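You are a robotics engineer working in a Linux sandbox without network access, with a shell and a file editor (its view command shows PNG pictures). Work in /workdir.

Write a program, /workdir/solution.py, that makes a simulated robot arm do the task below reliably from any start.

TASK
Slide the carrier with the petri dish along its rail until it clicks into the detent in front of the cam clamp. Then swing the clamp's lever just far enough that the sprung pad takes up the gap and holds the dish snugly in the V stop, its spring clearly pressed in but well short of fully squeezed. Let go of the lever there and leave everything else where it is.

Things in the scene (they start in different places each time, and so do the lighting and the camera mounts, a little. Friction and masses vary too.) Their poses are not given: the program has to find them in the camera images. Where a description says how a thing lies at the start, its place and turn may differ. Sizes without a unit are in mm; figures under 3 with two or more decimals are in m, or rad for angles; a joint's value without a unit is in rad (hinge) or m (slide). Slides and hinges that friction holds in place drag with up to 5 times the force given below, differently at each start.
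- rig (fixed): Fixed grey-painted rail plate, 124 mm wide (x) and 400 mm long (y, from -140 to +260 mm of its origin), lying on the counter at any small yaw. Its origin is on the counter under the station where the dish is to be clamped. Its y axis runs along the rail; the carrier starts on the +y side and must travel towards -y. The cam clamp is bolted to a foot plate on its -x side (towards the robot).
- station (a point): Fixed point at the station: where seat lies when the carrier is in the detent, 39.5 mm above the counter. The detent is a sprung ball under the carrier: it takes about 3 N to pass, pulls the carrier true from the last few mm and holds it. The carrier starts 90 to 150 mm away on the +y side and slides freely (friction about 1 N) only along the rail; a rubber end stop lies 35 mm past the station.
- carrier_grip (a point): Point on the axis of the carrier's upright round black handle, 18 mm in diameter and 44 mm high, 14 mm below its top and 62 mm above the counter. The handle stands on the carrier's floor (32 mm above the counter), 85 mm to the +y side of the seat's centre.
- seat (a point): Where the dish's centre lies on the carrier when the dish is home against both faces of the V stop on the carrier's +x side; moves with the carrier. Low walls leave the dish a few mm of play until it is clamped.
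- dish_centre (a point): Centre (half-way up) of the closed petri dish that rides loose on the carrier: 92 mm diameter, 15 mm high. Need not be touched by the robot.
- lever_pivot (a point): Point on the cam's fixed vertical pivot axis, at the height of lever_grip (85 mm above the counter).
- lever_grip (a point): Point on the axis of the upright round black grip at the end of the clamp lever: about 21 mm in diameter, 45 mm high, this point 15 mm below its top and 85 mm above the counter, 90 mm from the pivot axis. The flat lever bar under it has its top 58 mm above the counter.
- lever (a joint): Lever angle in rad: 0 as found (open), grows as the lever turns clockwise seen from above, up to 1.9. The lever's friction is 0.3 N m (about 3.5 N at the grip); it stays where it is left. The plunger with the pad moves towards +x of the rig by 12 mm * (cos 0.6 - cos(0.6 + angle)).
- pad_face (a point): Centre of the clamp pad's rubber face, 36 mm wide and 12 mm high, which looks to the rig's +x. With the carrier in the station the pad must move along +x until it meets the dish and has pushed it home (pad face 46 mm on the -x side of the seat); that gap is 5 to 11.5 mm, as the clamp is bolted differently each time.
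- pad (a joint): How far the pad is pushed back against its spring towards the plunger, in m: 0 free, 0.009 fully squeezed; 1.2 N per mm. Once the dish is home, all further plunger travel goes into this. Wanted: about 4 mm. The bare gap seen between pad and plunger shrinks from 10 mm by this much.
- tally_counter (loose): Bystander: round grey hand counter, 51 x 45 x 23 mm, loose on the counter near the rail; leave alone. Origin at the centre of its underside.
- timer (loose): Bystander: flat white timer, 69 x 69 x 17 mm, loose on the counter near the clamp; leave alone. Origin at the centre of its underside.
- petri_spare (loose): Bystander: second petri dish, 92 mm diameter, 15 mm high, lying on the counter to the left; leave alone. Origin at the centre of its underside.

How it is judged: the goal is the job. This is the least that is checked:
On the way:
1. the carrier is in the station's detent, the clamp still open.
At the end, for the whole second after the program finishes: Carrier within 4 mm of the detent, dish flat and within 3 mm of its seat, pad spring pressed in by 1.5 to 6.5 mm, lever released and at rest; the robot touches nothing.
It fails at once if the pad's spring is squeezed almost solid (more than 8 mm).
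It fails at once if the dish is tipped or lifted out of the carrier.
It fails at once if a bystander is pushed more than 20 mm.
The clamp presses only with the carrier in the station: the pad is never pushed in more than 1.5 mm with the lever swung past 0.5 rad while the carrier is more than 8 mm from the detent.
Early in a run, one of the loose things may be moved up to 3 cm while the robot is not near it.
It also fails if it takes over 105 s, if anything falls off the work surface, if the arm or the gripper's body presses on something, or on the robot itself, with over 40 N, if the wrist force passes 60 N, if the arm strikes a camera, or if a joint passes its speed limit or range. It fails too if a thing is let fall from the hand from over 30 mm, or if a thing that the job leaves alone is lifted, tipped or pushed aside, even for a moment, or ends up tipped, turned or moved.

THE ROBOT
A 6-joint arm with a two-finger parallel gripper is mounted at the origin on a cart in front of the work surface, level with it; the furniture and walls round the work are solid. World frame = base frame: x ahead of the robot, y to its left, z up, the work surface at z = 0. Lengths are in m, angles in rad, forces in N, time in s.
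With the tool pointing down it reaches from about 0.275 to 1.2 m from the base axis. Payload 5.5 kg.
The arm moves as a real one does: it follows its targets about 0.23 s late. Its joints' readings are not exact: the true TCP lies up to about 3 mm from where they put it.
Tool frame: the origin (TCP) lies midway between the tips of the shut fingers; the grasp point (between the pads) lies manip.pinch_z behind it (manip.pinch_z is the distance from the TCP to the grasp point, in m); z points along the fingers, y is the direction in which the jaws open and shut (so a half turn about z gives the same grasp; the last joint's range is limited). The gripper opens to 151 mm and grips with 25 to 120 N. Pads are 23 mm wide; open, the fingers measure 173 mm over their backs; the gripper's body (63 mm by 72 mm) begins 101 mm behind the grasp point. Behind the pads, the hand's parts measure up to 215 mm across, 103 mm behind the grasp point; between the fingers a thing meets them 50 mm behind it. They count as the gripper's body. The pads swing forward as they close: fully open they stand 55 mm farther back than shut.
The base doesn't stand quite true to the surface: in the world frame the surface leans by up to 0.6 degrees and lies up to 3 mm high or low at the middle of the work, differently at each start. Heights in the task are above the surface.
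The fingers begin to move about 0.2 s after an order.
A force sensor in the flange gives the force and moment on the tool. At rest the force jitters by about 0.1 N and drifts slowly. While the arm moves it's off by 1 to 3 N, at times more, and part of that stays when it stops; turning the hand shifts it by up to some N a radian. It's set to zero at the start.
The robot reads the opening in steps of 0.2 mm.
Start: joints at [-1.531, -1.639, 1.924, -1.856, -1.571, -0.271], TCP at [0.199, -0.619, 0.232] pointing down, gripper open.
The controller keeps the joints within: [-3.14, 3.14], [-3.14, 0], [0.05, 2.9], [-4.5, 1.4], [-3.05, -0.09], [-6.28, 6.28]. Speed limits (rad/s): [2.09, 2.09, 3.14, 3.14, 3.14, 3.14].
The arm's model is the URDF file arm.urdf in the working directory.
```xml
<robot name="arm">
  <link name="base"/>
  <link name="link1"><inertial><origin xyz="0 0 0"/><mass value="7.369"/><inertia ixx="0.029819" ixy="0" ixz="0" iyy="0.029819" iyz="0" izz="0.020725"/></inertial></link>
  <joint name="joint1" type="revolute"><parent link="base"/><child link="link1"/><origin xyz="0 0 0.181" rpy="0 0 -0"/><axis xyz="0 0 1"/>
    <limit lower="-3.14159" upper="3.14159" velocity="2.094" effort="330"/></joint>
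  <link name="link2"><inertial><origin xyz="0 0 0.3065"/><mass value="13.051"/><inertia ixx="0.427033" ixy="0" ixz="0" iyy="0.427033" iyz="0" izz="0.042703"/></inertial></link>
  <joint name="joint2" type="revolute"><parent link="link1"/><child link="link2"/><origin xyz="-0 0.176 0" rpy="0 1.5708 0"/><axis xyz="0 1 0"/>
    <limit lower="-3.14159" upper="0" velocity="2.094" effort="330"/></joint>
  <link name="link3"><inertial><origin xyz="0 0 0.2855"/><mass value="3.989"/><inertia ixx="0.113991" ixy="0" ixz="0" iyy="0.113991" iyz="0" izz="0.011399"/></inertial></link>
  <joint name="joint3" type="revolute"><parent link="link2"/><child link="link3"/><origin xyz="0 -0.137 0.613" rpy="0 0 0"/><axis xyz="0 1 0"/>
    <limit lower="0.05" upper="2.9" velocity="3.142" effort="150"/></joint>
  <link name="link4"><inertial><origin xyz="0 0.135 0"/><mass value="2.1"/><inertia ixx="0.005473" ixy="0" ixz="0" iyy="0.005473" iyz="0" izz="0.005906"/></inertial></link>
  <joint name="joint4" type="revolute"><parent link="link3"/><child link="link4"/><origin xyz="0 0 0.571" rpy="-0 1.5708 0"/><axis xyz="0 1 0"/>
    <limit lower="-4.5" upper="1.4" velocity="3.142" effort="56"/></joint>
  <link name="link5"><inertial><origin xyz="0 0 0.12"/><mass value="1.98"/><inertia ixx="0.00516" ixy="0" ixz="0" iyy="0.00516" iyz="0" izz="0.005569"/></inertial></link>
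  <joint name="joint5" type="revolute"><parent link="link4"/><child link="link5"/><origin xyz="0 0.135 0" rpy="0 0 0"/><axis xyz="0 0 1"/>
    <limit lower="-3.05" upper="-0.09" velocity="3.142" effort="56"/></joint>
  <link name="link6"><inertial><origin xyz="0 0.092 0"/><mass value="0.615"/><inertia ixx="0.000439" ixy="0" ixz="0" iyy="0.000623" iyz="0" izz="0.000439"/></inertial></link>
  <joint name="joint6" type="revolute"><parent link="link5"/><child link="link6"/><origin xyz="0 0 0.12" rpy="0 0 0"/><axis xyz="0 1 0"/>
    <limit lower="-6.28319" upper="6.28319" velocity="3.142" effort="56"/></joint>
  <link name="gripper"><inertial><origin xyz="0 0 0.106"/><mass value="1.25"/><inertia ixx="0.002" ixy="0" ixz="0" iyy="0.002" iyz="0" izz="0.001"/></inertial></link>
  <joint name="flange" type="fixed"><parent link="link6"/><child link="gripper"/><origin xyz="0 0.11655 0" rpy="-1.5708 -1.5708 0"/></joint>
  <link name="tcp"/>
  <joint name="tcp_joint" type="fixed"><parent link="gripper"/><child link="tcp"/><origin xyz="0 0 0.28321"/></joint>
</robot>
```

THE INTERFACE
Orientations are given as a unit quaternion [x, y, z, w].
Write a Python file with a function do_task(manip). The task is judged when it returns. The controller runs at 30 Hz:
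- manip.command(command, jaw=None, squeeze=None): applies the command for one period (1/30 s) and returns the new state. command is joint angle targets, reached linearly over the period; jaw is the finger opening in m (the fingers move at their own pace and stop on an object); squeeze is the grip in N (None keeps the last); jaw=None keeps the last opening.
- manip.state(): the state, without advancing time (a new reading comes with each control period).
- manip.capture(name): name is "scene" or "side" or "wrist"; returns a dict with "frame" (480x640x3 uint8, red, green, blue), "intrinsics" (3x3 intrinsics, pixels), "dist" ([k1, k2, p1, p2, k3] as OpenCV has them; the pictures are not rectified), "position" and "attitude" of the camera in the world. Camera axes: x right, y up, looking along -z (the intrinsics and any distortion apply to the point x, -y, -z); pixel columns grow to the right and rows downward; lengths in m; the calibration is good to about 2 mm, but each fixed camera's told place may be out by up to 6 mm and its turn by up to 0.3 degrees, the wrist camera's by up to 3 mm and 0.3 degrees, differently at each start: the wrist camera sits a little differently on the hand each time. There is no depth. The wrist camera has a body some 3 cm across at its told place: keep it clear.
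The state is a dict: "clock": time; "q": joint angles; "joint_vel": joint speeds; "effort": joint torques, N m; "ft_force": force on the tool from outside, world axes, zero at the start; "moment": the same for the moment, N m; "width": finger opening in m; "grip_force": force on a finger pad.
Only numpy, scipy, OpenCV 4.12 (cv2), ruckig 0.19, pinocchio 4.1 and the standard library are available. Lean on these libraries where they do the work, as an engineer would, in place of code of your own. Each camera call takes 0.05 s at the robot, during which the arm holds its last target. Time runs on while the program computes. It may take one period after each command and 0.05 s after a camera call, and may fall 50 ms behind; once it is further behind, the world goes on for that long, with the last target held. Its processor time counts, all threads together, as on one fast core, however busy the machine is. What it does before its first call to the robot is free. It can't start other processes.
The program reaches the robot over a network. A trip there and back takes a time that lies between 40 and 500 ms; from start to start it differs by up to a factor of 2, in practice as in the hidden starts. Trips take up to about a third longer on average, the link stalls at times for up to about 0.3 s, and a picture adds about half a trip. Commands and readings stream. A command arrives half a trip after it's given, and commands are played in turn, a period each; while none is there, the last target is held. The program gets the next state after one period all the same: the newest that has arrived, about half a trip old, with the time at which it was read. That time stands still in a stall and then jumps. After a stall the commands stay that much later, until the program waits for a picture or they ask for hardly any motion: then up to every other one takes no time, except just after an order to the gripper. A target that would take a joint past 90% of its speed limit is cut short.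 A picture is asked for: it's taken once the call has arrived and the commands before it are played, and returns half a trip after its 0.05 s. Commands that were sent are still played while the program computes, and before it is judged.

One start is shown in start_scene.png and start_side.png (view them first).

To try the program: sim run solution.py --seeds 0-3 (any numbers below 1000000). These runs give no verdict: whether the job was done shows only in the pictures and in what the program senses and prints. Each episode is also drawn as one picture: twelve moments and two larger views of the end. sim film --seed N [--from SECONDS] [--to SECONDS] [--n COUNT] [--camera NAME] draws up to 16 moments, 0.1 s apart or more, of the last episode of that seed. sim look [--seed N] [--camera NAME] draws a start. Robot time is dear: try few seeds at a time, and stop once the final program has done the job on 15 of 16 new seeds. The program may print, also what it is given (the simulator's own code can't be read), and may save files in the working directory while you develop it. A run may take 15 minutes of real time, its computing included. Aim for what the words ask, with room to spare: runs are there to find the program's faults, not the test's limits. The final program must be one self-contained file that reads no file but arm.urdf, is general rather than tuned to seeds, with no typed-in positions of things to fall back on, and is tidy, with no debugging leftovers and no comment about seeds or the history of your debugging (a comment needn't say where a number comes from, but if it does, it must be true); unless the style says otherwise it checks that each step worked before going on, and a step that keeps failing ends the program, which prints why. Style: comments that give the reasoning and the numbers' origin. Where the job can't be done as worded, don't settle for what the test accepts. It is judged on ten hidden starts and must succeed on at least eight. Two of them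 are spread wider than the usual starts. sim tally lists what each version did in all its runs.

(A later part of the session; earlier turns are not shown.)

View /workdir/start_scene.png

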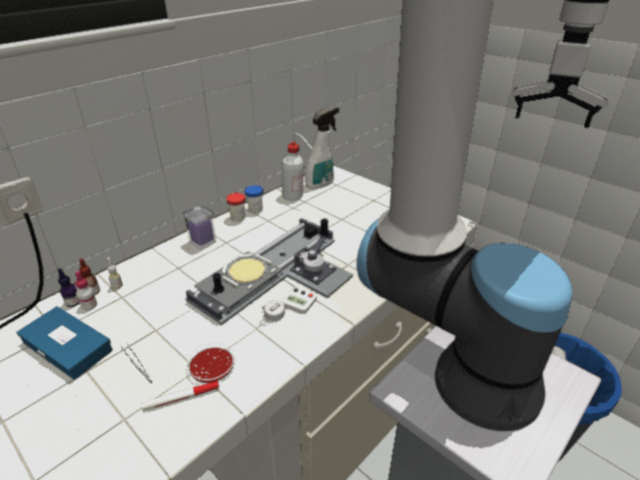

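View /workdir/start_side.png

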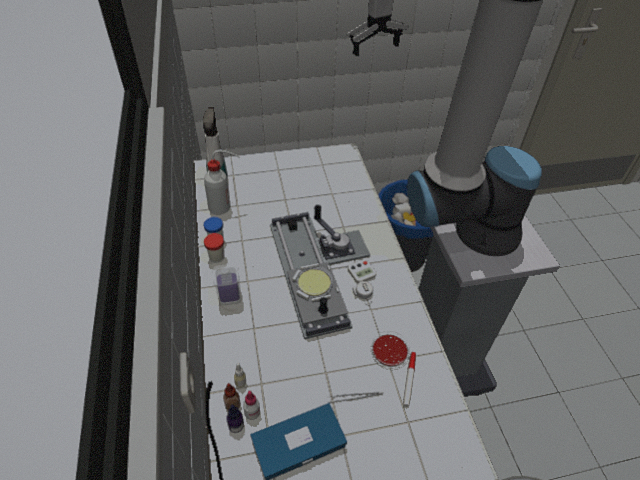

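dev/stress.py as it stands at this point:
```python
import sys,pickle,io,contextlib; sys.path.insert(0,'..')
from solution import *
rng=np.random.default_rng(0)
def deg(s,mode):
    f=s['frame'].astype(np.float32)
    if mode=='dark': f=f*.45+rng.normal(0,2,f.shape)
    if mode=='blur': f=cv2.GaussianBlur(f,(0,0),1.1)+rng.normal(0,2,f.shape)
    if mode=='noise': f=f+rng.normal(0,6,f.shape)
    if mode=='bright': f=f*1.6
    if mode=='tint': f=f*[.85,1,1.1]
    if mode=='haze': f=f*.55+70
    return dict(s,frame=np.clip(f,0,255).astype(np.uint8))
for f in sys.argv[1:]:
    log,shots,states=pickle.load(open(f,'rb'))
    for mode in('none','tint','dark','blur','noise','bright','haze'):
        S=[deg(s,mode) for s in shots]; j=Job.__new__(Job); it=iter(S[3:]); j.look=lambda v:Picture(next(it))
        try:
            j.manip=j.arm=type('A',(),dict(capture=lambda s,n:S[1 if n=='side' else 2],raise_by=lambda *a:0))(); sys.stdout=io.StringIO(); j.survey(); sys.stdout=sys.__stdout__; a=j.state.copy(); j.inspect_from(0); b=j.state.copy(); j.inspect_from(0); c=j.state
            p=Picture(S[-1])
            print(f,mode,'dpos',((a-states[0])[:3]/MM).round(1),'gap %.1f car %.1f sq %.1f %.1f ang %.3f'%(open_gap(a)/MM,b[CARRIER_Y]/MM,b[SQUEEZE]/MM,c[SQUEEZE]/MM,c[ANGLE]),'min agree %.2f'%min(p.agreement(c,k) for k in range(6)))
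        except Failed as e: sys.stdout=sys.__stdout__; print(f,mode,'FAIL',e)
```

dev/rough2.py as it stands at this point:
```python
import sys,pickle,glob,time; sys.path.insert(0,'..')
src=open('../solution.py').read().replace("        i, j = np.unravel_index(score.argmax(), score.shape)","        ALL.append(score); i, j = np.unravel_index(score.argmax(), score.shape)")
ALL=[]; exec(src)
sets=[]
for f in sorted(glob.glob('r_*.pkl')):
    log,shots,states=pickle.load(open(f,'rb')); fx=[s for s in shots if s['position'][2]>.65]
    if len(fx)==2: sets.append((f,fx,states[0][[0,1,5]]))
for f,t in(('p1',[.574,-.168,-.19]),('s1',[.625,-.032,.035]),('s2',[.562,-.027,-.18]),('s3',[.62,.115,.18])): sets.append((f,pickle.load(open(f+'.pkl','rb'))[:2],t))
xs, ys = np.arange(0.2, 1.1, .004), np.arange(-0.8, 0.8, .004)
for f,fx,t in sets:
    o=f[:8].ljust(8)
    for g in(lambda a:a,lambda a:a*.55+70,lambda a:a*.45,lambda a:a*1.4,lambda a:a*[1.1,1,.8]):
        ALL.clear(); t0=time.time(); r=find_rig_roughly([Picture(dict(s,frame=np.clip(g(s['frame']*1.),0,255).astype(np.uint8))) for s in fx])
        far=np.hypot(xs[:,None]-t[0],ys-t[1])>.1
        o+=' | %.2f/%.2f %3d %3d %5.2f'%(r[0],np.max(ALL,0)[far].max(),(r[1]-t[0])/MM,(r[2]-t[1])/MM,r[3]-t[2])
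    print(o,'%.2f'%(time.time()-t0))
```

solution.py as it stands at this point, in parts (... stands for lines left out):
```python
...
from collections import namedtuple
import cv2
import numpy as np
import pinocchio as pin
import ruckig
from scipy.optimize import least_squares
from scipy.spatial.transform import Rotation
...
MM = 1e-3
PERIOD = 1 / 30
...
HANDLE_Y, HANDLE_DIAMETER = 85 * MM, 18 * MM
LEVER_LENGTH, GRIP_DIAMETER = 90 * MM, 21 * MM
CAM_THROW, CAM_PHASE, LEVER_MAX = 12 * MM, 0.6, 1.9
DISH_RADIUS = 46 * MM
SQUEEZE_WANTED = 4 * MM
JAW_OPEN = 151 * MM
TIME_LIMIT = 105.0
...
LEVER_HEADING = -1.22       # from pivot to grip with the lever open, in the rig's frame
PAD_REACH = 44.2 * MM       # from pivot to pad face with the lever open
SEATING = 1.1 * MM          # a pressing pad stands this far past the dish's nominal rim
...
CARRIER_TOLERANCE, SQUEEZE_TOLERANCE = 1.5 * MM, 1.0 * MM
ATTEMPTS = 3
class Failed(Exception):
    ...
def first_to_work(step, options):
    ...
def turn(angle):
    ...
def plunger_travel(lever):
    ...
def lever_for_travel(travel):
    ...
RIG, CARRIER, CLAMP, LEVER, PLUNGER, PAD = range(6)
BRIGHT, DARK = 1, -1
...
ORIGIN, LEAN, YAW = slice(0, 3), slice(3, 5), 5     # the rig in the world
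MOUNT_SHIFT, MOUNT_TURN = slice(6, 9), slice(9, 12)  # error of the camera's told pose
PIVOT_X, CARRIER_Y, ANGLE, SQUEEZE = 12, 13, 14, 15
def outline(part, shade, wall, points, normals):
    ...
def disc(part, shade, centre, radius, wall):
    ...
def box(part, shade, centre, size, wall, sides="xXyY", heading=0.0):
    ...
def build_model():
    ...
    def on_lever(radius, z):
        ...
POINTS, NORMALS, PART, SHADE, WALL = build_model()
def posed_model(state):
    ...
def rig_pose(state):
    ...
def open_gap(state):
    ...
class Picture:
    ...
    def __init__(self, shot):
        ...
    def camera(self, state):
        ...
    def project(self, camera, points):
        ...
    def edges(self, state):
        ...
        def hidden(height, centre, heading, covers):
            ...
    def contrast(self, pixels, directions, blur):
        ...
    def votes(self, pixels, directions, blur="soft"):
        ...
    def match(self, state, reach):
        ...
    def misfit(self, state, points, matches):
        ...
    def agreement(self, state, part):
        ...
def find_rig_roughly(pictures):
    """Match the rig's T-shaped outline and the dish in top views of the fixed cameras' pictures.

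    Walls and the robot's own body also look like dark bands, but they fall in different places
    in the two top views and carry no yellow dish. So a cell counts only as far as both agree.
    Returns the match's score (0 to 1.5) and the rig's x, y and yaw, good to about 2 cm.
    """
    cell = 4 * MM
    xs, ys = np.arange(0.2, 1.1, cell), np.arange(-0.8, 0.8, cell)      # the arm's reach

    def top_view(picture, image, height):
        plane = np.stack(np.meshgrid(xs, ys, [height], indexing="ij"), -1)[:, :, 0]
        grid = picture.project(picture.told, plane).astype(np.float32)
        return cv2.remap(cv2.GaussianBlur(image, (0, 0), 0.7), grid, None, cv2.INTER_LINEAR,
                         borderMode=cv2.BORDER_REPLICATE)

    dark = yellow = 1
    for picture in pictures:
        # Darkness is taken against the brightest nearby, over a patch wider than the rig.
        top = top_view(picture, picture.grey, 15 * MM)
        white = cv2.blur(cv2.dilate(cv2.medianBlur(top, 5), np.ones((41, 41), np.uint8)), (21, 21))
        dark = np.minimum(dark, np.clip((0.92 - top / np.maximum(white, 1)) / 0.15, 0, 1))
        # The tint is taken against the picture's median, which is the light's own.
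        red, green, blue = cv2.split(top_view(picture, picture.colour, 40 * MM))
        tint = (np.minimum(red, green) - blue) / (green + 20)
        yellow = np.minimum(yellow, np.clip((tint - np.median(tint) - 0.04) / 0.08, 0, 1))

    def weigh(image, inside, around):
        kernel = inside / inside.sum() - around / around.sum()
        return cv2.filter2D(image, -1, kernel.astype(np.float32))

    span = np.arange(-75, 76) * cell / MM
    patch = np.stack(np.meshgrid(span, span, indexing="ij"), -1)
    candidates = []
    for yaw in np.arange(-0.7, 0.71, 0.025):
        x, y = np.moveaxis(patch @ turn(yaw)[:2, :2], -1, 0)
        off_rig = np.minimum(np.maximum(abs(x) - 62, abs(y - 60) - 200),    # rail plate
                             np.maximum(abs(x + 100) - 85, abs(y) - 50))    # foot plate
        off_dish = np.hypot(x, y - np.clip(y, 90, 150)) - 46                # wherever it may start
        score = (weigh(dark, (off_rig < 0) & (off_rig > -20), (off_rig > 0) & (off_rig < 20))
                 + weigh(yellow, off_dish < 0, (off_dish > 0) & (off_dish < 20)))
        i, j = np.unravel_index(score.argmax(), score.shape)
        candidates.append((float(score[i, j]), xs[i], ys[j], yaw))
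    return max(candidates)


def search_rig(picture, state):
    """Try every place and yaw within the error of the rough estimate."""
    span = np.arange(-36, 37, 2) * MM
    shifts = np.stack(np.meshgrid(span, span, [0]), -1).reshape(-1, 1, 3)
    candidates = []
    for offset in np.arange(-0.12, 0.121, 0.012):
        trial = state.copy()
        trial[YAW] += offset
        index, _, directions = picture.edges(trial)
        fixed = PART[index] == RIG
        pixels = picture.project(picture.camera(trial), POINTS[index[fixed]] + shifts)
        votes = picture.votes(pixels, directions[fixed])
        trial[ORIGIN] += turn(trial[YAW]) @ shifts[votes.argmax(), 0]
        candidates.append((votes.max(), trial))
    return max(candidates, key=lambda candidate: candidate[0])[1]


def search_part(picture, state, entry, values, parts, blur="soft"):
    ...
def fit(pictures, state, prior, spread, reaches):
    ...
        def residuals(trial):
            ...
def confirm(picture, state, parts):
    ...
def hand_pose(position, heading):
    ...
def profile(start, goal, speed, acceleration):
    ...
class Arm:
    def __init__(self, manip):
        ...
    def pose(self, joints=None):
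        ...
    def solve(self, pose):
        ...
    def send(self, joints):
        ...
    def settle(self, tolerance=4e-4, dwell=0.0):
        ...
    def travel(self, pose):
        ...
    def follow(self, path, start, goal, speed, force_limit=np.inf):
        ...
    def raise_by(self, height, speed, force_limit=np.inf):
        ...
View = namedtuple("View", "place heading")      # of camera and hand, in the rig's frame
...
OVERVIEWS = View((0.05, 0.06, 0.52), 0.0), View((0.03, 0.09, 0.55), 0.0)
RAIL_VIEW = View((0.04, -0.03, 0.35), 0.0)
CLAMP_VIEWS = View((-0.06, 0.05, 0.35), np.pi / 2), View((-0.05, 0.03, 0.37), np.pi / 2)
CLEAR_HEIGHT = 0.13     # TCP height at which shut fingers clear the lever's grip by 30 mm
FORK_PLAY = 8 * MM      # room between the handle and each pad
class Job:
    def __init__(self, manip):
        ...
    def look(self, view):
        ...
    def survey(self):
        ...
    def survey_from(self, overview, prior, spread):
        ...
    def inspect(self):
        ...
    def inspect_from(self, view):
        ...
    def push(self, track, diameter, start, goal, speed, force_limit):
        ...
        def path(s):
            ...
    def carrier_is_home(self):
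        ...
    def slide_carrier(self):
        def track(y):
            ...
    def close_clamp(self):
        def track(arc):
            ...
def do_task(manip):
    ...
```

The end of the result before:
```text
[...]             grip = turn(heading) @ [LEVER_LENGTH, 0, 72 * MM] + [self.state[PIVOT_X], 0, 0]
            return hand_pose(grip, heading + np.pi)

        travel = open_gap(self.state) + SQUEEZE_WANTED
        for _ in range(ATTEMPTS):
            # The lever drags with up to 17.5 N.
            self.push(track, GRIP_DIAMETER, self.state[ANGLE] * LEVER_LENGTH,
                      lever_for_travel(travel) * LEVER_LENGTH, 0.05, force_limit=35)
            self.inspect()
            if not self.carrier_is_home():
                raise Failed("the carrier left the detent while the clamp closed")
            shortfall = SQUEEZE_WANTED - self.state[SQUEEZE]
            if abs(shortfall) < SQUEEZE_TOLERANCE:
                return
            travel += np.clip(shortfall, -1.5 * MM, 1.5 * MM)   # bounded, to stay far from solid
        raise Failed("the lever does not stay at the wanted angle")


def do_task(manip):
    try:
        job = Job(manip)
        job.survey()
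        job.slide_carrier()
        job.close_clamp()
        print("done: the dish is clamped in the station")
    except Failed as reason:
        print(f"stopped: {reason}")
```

```bash
cd /workdir; python3 - <<'E'
s=open('solution.py').read()
def rep(a,b):
    global s
    assert s.count(a)==1,a
    s=s.replace(a,b)
rep("    dark = yellow = 1\n","    dark, yellow = 1, 0\n")
rep("yellow = np.minimum(yellow,","yellow = np.maximum(yellow,")
rep("""    in the two top views and carry no yellow dish. So a cell counts only as far as both agree.
    Returns the match's score (0 to 1.5) and the rig's x, y and yaw, good to about 2 cm.""","""    in the two top views and carry no yellow dish. So a cell is dark only if both agree. For
    yellow one camera is enough, since glare can wash the colour out of the other.
    Returns the match's score and the rig's x, y and yaw, good to about 2 cm and 0.1 rad.""")
open('solution.py','w').write(s)
E
cd dev; sed -i 's/lambda a:a\*1.4/lambda a:a*1.7/' rough2.py; python3 rough2.py
```

```text
r_690629 | 1.04/0.59 -13  -3 -0.05 | 0.91/0.50 -17  -7 -0.10 | 1.04/0.59 -13  -3 -0.05 | 1.05/0.59 -17  -3 -0.08 | 1.03/0.58 -13  -3 -0.05 0.74
r_705368 | 1.21/0.64  -5   6 -0.00 | 1.07/0.55  -5   2 -0.03 | 1.20/0.63  -5   6 -0.00 | 0.88/0.76  -9   2 -0.03 | 1.19/0.61  -5   6 -0.00 0.75
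r_711082 | 1.24/0.58  -3   8 -0.01 | 0.94/0.45  -7   8 -0.03 | 1.23/0.57  -3   8 -0.01 | 0.98/0.52 -11   4 -0.06 | 1.21/0.56  -3   8 -0.01 0.74
r_722559 | 1.20/0.61  -8   5 -0.02 | 1.05/0.54  -8   5 -0.02 | 1.19/0.61  -8   5 -0.02 | 0.94/0.65 -12   5 -0.02 | 1.18/0.60  -8   5 -0.02 0.76
p1       | 1.22/0.65 -13   4 -0.06 | 1.02/0.54 -17   4 -0.06 | 1.21/0.64 -13   4 -0.06 | 0.97/0.53 -17   4 -0.06 | 1.20/0.63 -13   4 -0.06 0.70
s1       | 1.24/0.59  -4   4 -0.01 | 1.09/0.54  -4   4 -0.03 | 1.22/0.58  -4   4 -0.01 | 1.06/0.61  -8   4 -0.03 | 1.22/0.58  -4   4 -0.03 0.69
s2       | 1.12/0.61  -9   7 -0.09 | 1.00/0.53 -13   7 -0.09 | 1.12/0.58  -9   7 -0.09 | 0.96/0.55 -17   7 -0.12 | 1.11/0.59  -9   7 -0.09 0.65
s3       | 1.20/0.58  -7   5 -0.03 | 1.10/0.54  -3   5 -0.00 | 1.20/0.57  -7   5 -0.03 | 1.03/0.59 -11   1 -0.05 | 1.20/0.57  -7   5 -0.03 0.72
```

```bash
cd /workdir; sed -i 's/np.arange(-0.12, 0.121, 0.012)/np.arange(-0.18, 0.181, 0.012)/; s/        if score < 0.62: .*/        if score < 0.7:     # the rig scores 1 or more, walls and other things about 0.6/' solution.py
cd dev; for f in r_711082.pkl r_690629.pkl r_705368.pkl r_722559.pkl; do OMP_NUM_THREADS=1 python3 stress.py $f > $f.txt & done; wait; cat r_*.txt | grep -c "min agree"; grep FAIL r_*.txt; cd ..; sim run solution.py --seeds 100-105
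```

```text
28
seed 100: ran (44.74 s, 1.76 s of it while the program computed)
  peaks (forces smoothed over 0.04 s; joint_speed as a share of its limit): {'wrist_N': 11.71, 'joint_speed': 0.52}
  printed:
    carrier 101.6 mm from the station, pad 6.8 mm from holding the dish
    carrier -0.0 mm from the station, lever at 0.00 rad, spring in by 0.2 mm
    carrier -0.0 mm from the station, lever at 1.04 rad, spring in by 3.9 mm
    done: the dish is clamped in the station
seed 101: ran (44.94 s, 1.59 s of it while the program computed)
  peaks (forces smoothed over 0.04 s; joint_speed as a share of its limit): {'wrist_N': 13.55, 'joint_speed': 0.51}
  printed:
    carrier 103.6 mm from the station, pad 10.9 mm from holding the dish
    carrier +0.0 mm from the station, lever at 0.00 rad, spring in by 0.2 mm
    carrier +0.1 mm from the station, lever at 1.38 rad, spring in by 4.1 mm
    done: the dish is clamped in the station
seed 102: ran (41.94 s, 1.72 s of it while the program computed)
  peaks (forces smoothed over 0.04 s; joint_speed as a share of its limit): {'wrist_N': 7.28, 'joint_speed': 0.52}
  printed:
    carrier 104.9 mm from the station, pad 8.5 mm from holding the dish
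    carrier +0.1 mm from the station, lever at 0.00 rad, spring in by 0.2 mm
    carrier +0.1 mm from the station, lever at 1.19 rad, spring in by 4.2 mm
    done: the dish is clamped in the station
seed 103: ran (44.57 s, 1.79 s of it while the program computed)
  peaks (forces smoothed over 0.04 s; joint_speed as a share of its limit): {'wrist_N': 8.06, 'joint_speed': 0.52}
  printed:
    carrier 136.1 mm from the station, pad 7.9 mm from holding the dish
    carrier +0.0 mm from the station, lever at 0.00 rad, spring in by 0.1 mm
    carrier +0.0 mm from the station, lever at 1.12 rad, spring in by 4.2 mm
    done: the dish is clamped in the station
seed 104: ran (44.7 s, 1.58 s of it while the program computed)
  peaks (forces smoothed over 0.04 s; joint_speed as a share of its limit): {'wrist_N': 13.47, 'joint_speed': 0.52}
  printed:
    carrier 139.6 mm from the station, pad 10.4 mm from holding the dish
    carrier -0.0 mm from the station, lever at 0.00 rad, spring in by 0.1 mm
    carrier +0.0 mm from the station, lever at 1.34 rad, spring in by 4.1 mm
    done: the dish is clamped in the station
seed 105: ran (43.6 s, 1.95 s of it while the program computed)
  peaks (forces smoothed over 0.04 s; joint_speed as a share of its limit): {'wrist_N': 13.37, 'joint_speed': 0.52}
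  printed:
    carrier 107.2 mm from the station, pad 10.3 mm from holding the dish
    carrier -0.0 mm from the station, lever at 0.00 rad, spring in by 0.1 mm
    carrier -0.0 mm from the station, lever at 1.33 rad, spring in by 4.0 mm
    done: the dish is clamped in the station
seed 100 drawn, picture: /workdir/pics/film_18_100.png
seed 101 drawn, picture: /workdir/pics/film_18_101.png
seed 102 drawn, picture: /workdir/pics/film_18_102.png
seed 103 drawn, picture: /workdir/pics/film_18_103.png
seed 104 drawn, picture: /workdir/pics/film_18_104.png
seed 105 drawn, picture: /workdir/pics/film_18_105.png
6 run
```

```bash
cd /workdir; sim run solution.py --seeds 106-110; sim run solution.py --seeds 111-115; sim tally
```

```text
seed 106: ran (42.8 s, 2.1 s of it while the program computed)
  peaks (forces smoothed over 0.04 s; joint_speed as a share of its limit): {'wrist_N': 7.74, 'joint_speed': 0.52}
  printed:
    carrier 93.5 mm from the station, pad 6.9 mm from holding the dish
    carrier +0.1 mm from the station, lever at 0.00 rad, spring in by 0.2 mm
    carrier +0.1 mm from the station, lever at 1.04 rad, spring in by 4.0 mm
    done: the dish is clamped in the station
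seed 107: ran (47.49 s, 1.83 s of it while the program computed)
  peaks (forces smoothed over 0.04 s; joint_speed as a share of its limit): {'wrist_N': 7.64, 'joint_speed': 0.52}
  printed:
    carrier 139.2 mm from the station, pad 9.7 mm from holding the dish
    carrier +0.1 mm from the station, lever at 0.00 rad, spring in by 0.2 mm
    carrier +0.1 mm from the station, lever at 1.29 rad, spring in by 4.3 mm
    done: the dish is clamped in the station
seed 108: ran (44.88 s, 2.43 s of it while the program computed)
  peaks (forces smoothed over 0.04 s; joint_speed as a share of its limit): {'wrist_N': 13.76, 'joint_speed': 0.51}
  printed:
    carrier 96.9 mm from the station, pad 11.3 mm from holding the dish
    carrier +0.1 mm from the station, lever at 0.00 rad, spring in by 0.1 mm
    carrier +0.1 mm from the station, lever at 1.42 rad, spring in by 4.1 mm
    done: the dish is clamped in the station
seed 109: ran (44.97 s, 1.89 s of it while the program computed)
  peaks (forces smoothed over 0.04 s; joint_speed as a share of its limit): {'wrist_N': 11.08, 'joint_speed': 0.52}
  printed:
    carrier 150.1 mm from the station, pad 9.1 mm from holding the dish
    carrier +0.0 mm from the station, lever at -0.00 rad, spring in by 0.1 mm
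    carrier +0.0 mm from the station, lever at 1.23 rad, spring in by 4.0 mm
    done: the dish is clamped in the station
seed 110: ran (42.93 s, 1.68 s of it while the program computed)
  peaks (forces smoothed over 0.04 s; joint_speed as a share of its limit): {'wrist_N': 14.23, 'joint_speed': 0.52}
  printed:
    carrier 107.5 mm from the station, pad 10.6 mm from holding the dish
    carrier +0.1 mm from the station, lever at 0.00 rad, spring in by 0.3 mm
    carrier +0.1 mm from the station, lever at 1.36 rad, spring in by 3.8 mm
    done: the dish is clamped in the station
seed 106 drawn, picture: /workdir/pics/film_23_106.png
seed 107 drawn, picture: /workdir/pics/film_23_107.png
seed 108 drawn, picture: /workdir/pics/film_23_108.png
seed 109 drawn, picture: /workdir/pics/film_23_109.png
seed 110 drawn, picture: /workdir/pics/film_23_110.png
5 run
seed 111: ran (42.31 s, 2.18 s of it while the program computed)
  peaks (forces smoothed over 0.04 s; joint_speed as a share of its limit): {'wrist_N': 9.91, 'joint_speed': 0.51}
  printed:
    carrier 102.0 mm from the station, pad 8.1 mm from holding the dish
    carrier +0.0 mm from the station, lever at -0.00 rad, spring in by 0.0 mm
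    carrier -0.0 mm from the station, lever at 1.14 rad, spring in by 3.9 mm
    done: the dish is clamped in the station
seed 112: ran (46.23 s, 2.31 s of it while the program computed)
  peaks (forces smoothed over 0.04 s; joint_speed as a share of its limit): {'wrist_N': 10.72, 'joint_speed': 0.52}
  printed:
    carrier 133.6 mm from the station, pad 12.3 mm from holding the dish
    carrier +0.0 mm from the station, lever at 0.00 rad, spring in by 0.0 mm
    carrier +0.1 mm from the station, lever at 1.51 rad, spring in by 4.2 mm
    done: the dish is clamped in the station
seed 113: ran (46.36 s, 2.33 s of it while the program computed)
  peaks (forces smoothed over 0.04 s; joint_speed as a share of its limit): {'wrist_N': 13.35, 'joint_speed': 0.52}
  printed:
    carrier 132.8 mm from the station, pad 9.9 mm from holding the dish
    carrier -0.0 mm from the station, lever at 0.00 rad, spring in by 0.1 mm
    carrier +0.0 mm from the station, lever at 1.29 rad, spring in by 5.0 mm
    done: the dish is clamped in the station
seed 114: ran (46.47 s, 1.88 s of it while the program computed)
  peaks (forces smoothed over 0.04 s; joint_speed as a share of its limit): {'wrist_N': 11.35, 'joint_speed': 0.51}
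  printed:
    carrier 96.8 mm from the station, pad 9.0 mm from holding the dish
    carrier +0.1 mm from the station, lever at -0.00 rad, spring in by 0.1 mm
    carrier +0.1 mm from the station, lever at 1.22 rad, spring in by 4.1 mm
    done: the dish is clamped in the station
seed 115: ran (46.99 s, 1.85 s of it while the program computed)
  peaks (forces smoothed over 0.04 s; joint_speed as a share of its limit): {'wrist_N': 14.07, 'joint_speed': 0.51}
  printed:
    carrier 116.2 mm from the station, pad 12.6 mm from holding the dish
    carrier +0.1 mm from the station, lever at -0.00 rad, spring in by 0.1 mm
    carrier +0.1 mm from the station, lever at 1.55 rad, spring in by 3.8 mm
    done: the dish is clamped in the station
seed 111 drawn, picture: /workdir/pics/film_28_111.png
seed 112 drawn, picture: /workdir/pics/film_28_112.png
seed 113 drawn, picture: /workdir/pics/film_28_113.png
seed 114 drawn, picture: /workdir/pics/film_28_114.png
seed 115 drawn, picture: /workdir/pics/film_28_115.png
5 run
version 1, p0.py: 1 runs, on seeds 0; peak wrist force 0 N, highest fall 0 mm, largest shift of a thing to be left alone 0 mm
version 2, p1.py: 1 runs, on seeds 0; peak wrist force 2 N, highest fall 0 mm, largest shift of a thing to be left alone 0 mm
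version 3, p2.py: 3 runs, on seeds 1-3; peak wrist force 3 N, highest fall 0 mm, largest shift of a thing to be left alone 0 mm
version 4, trial.py: 1 runs, on seeds 1; peak wrist force 6 N, highest fall 0 mm, largest shift of a thing to be left alone 0 mm
version 5, trial.py: 2 runs, on seeds 1-2; peak wrist force 14 N, highest fall 0 mm, largest shift of a thing to be left alone 0 mm
version 6, trial.py: 4 runs, on seeds 10-13; peak wrist force 16 N, highest fall 0 mm, largest shift of a thing to be left alone 0 mm
version 7, solution.py as it stands: 16 runs, on seeds 100-115; peak wrist force 14 N, highest fall 0 mm, largest shift of a thing to be left alone 0 mm
```

```bash
cd /workdir; python3 - <<'E'
import cv2,glob,numpy as np
t=[]
for s in range(100,116):
    im=cv2.imread(glob.glob(f'pics/film_*_{s}.png')[0])[675:,:600][50:240,215:480]
    im=cv2.resize((255*(im/255.)**.7).astype(np.uint8),None,fx=1.85,fy=1.85,interpolation=cv2.INTER_CUBIC); cv2.putText(im,str(s),(5,22),0,.8,(0,0,255),2); t.append(im)
cv2.imwrite('dev/t.png',np.vstack([np.hstack(t[i:i+4]) for i in range(0,16,4)]))
t=[]
for s in (113,114,109):
    im=cv2.imread(glob.glob(f'pics/film_*_{s}.png')[0])[675:,:600][110:185,275:345]
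    t.append(cv2.resize((255*(im/255.)**.6).astype(np.uint8),None,fx=8,fy=8,interpolation=cv2.INTER_CUBIC))
cv2.imwrite('dev/t2.png',np.hstack(t))
E
```

View /workdir/dev/t.png

View /workdir/dev/t2.png

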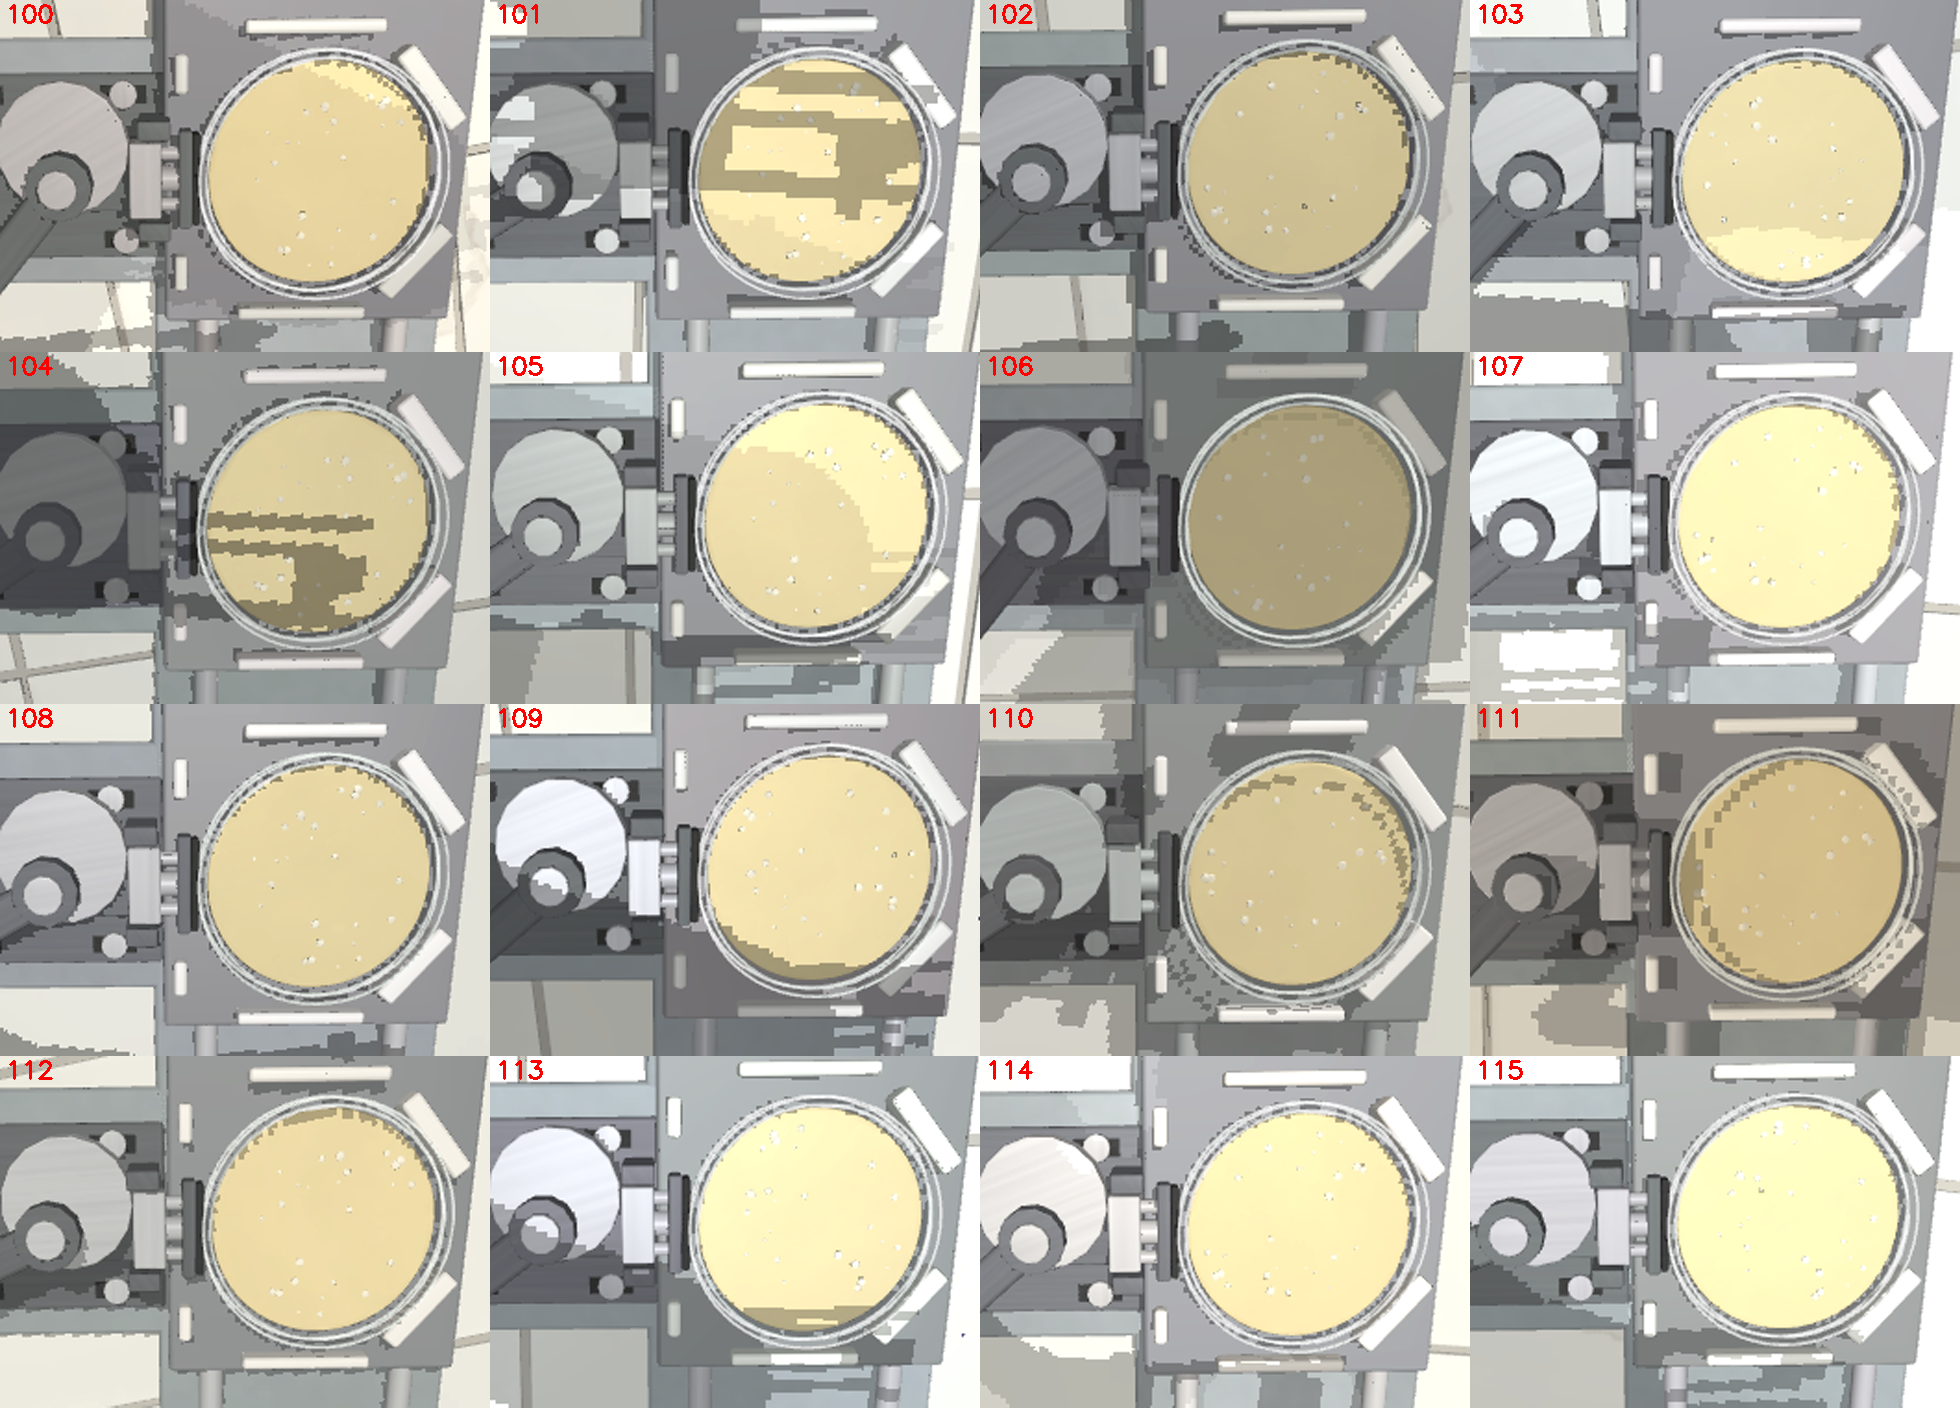

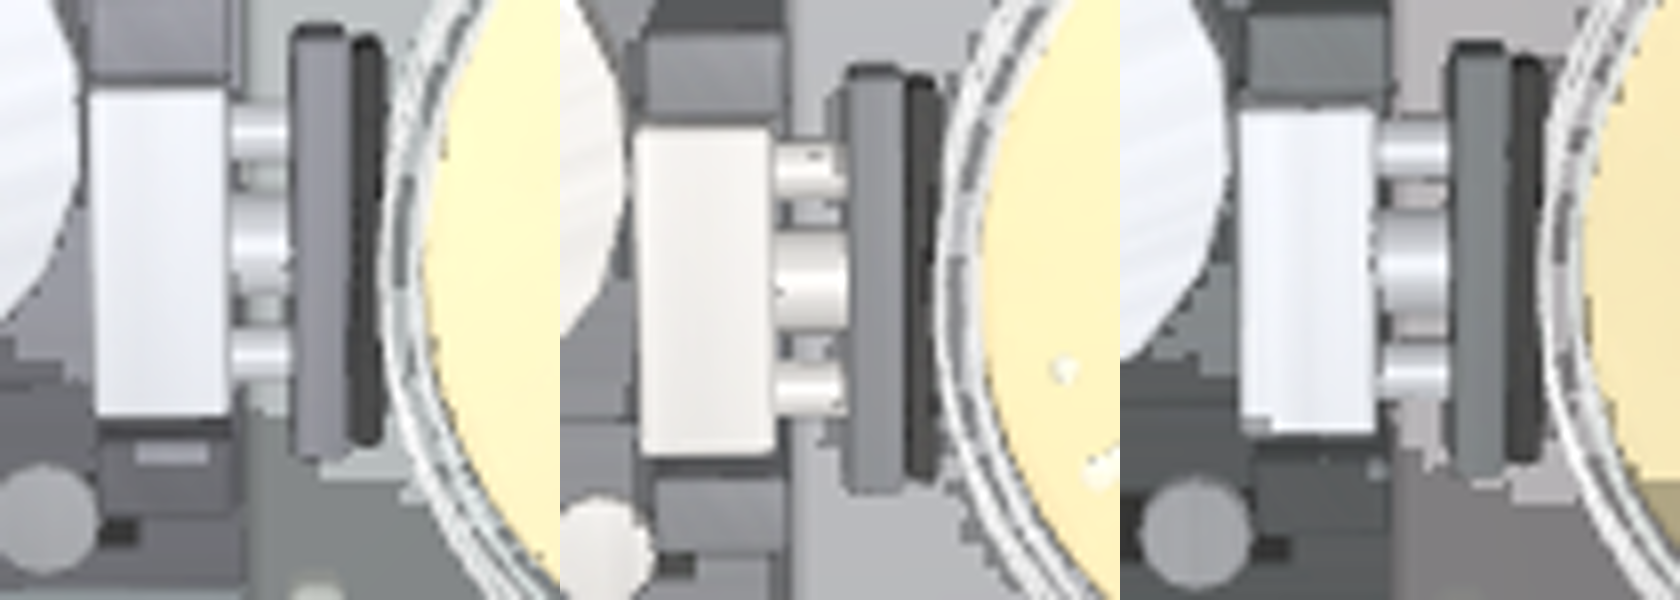

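```bash
cd /workdir; mv p0.py p1.py p2.py trial.py dev/; rm -rf __pycache__; ls; grep -n -i "seed\|pickle\|open(" solution.py
```

```text
arm.urdf
dev
pics
solution.py
start_scene.png
start_side.png
```

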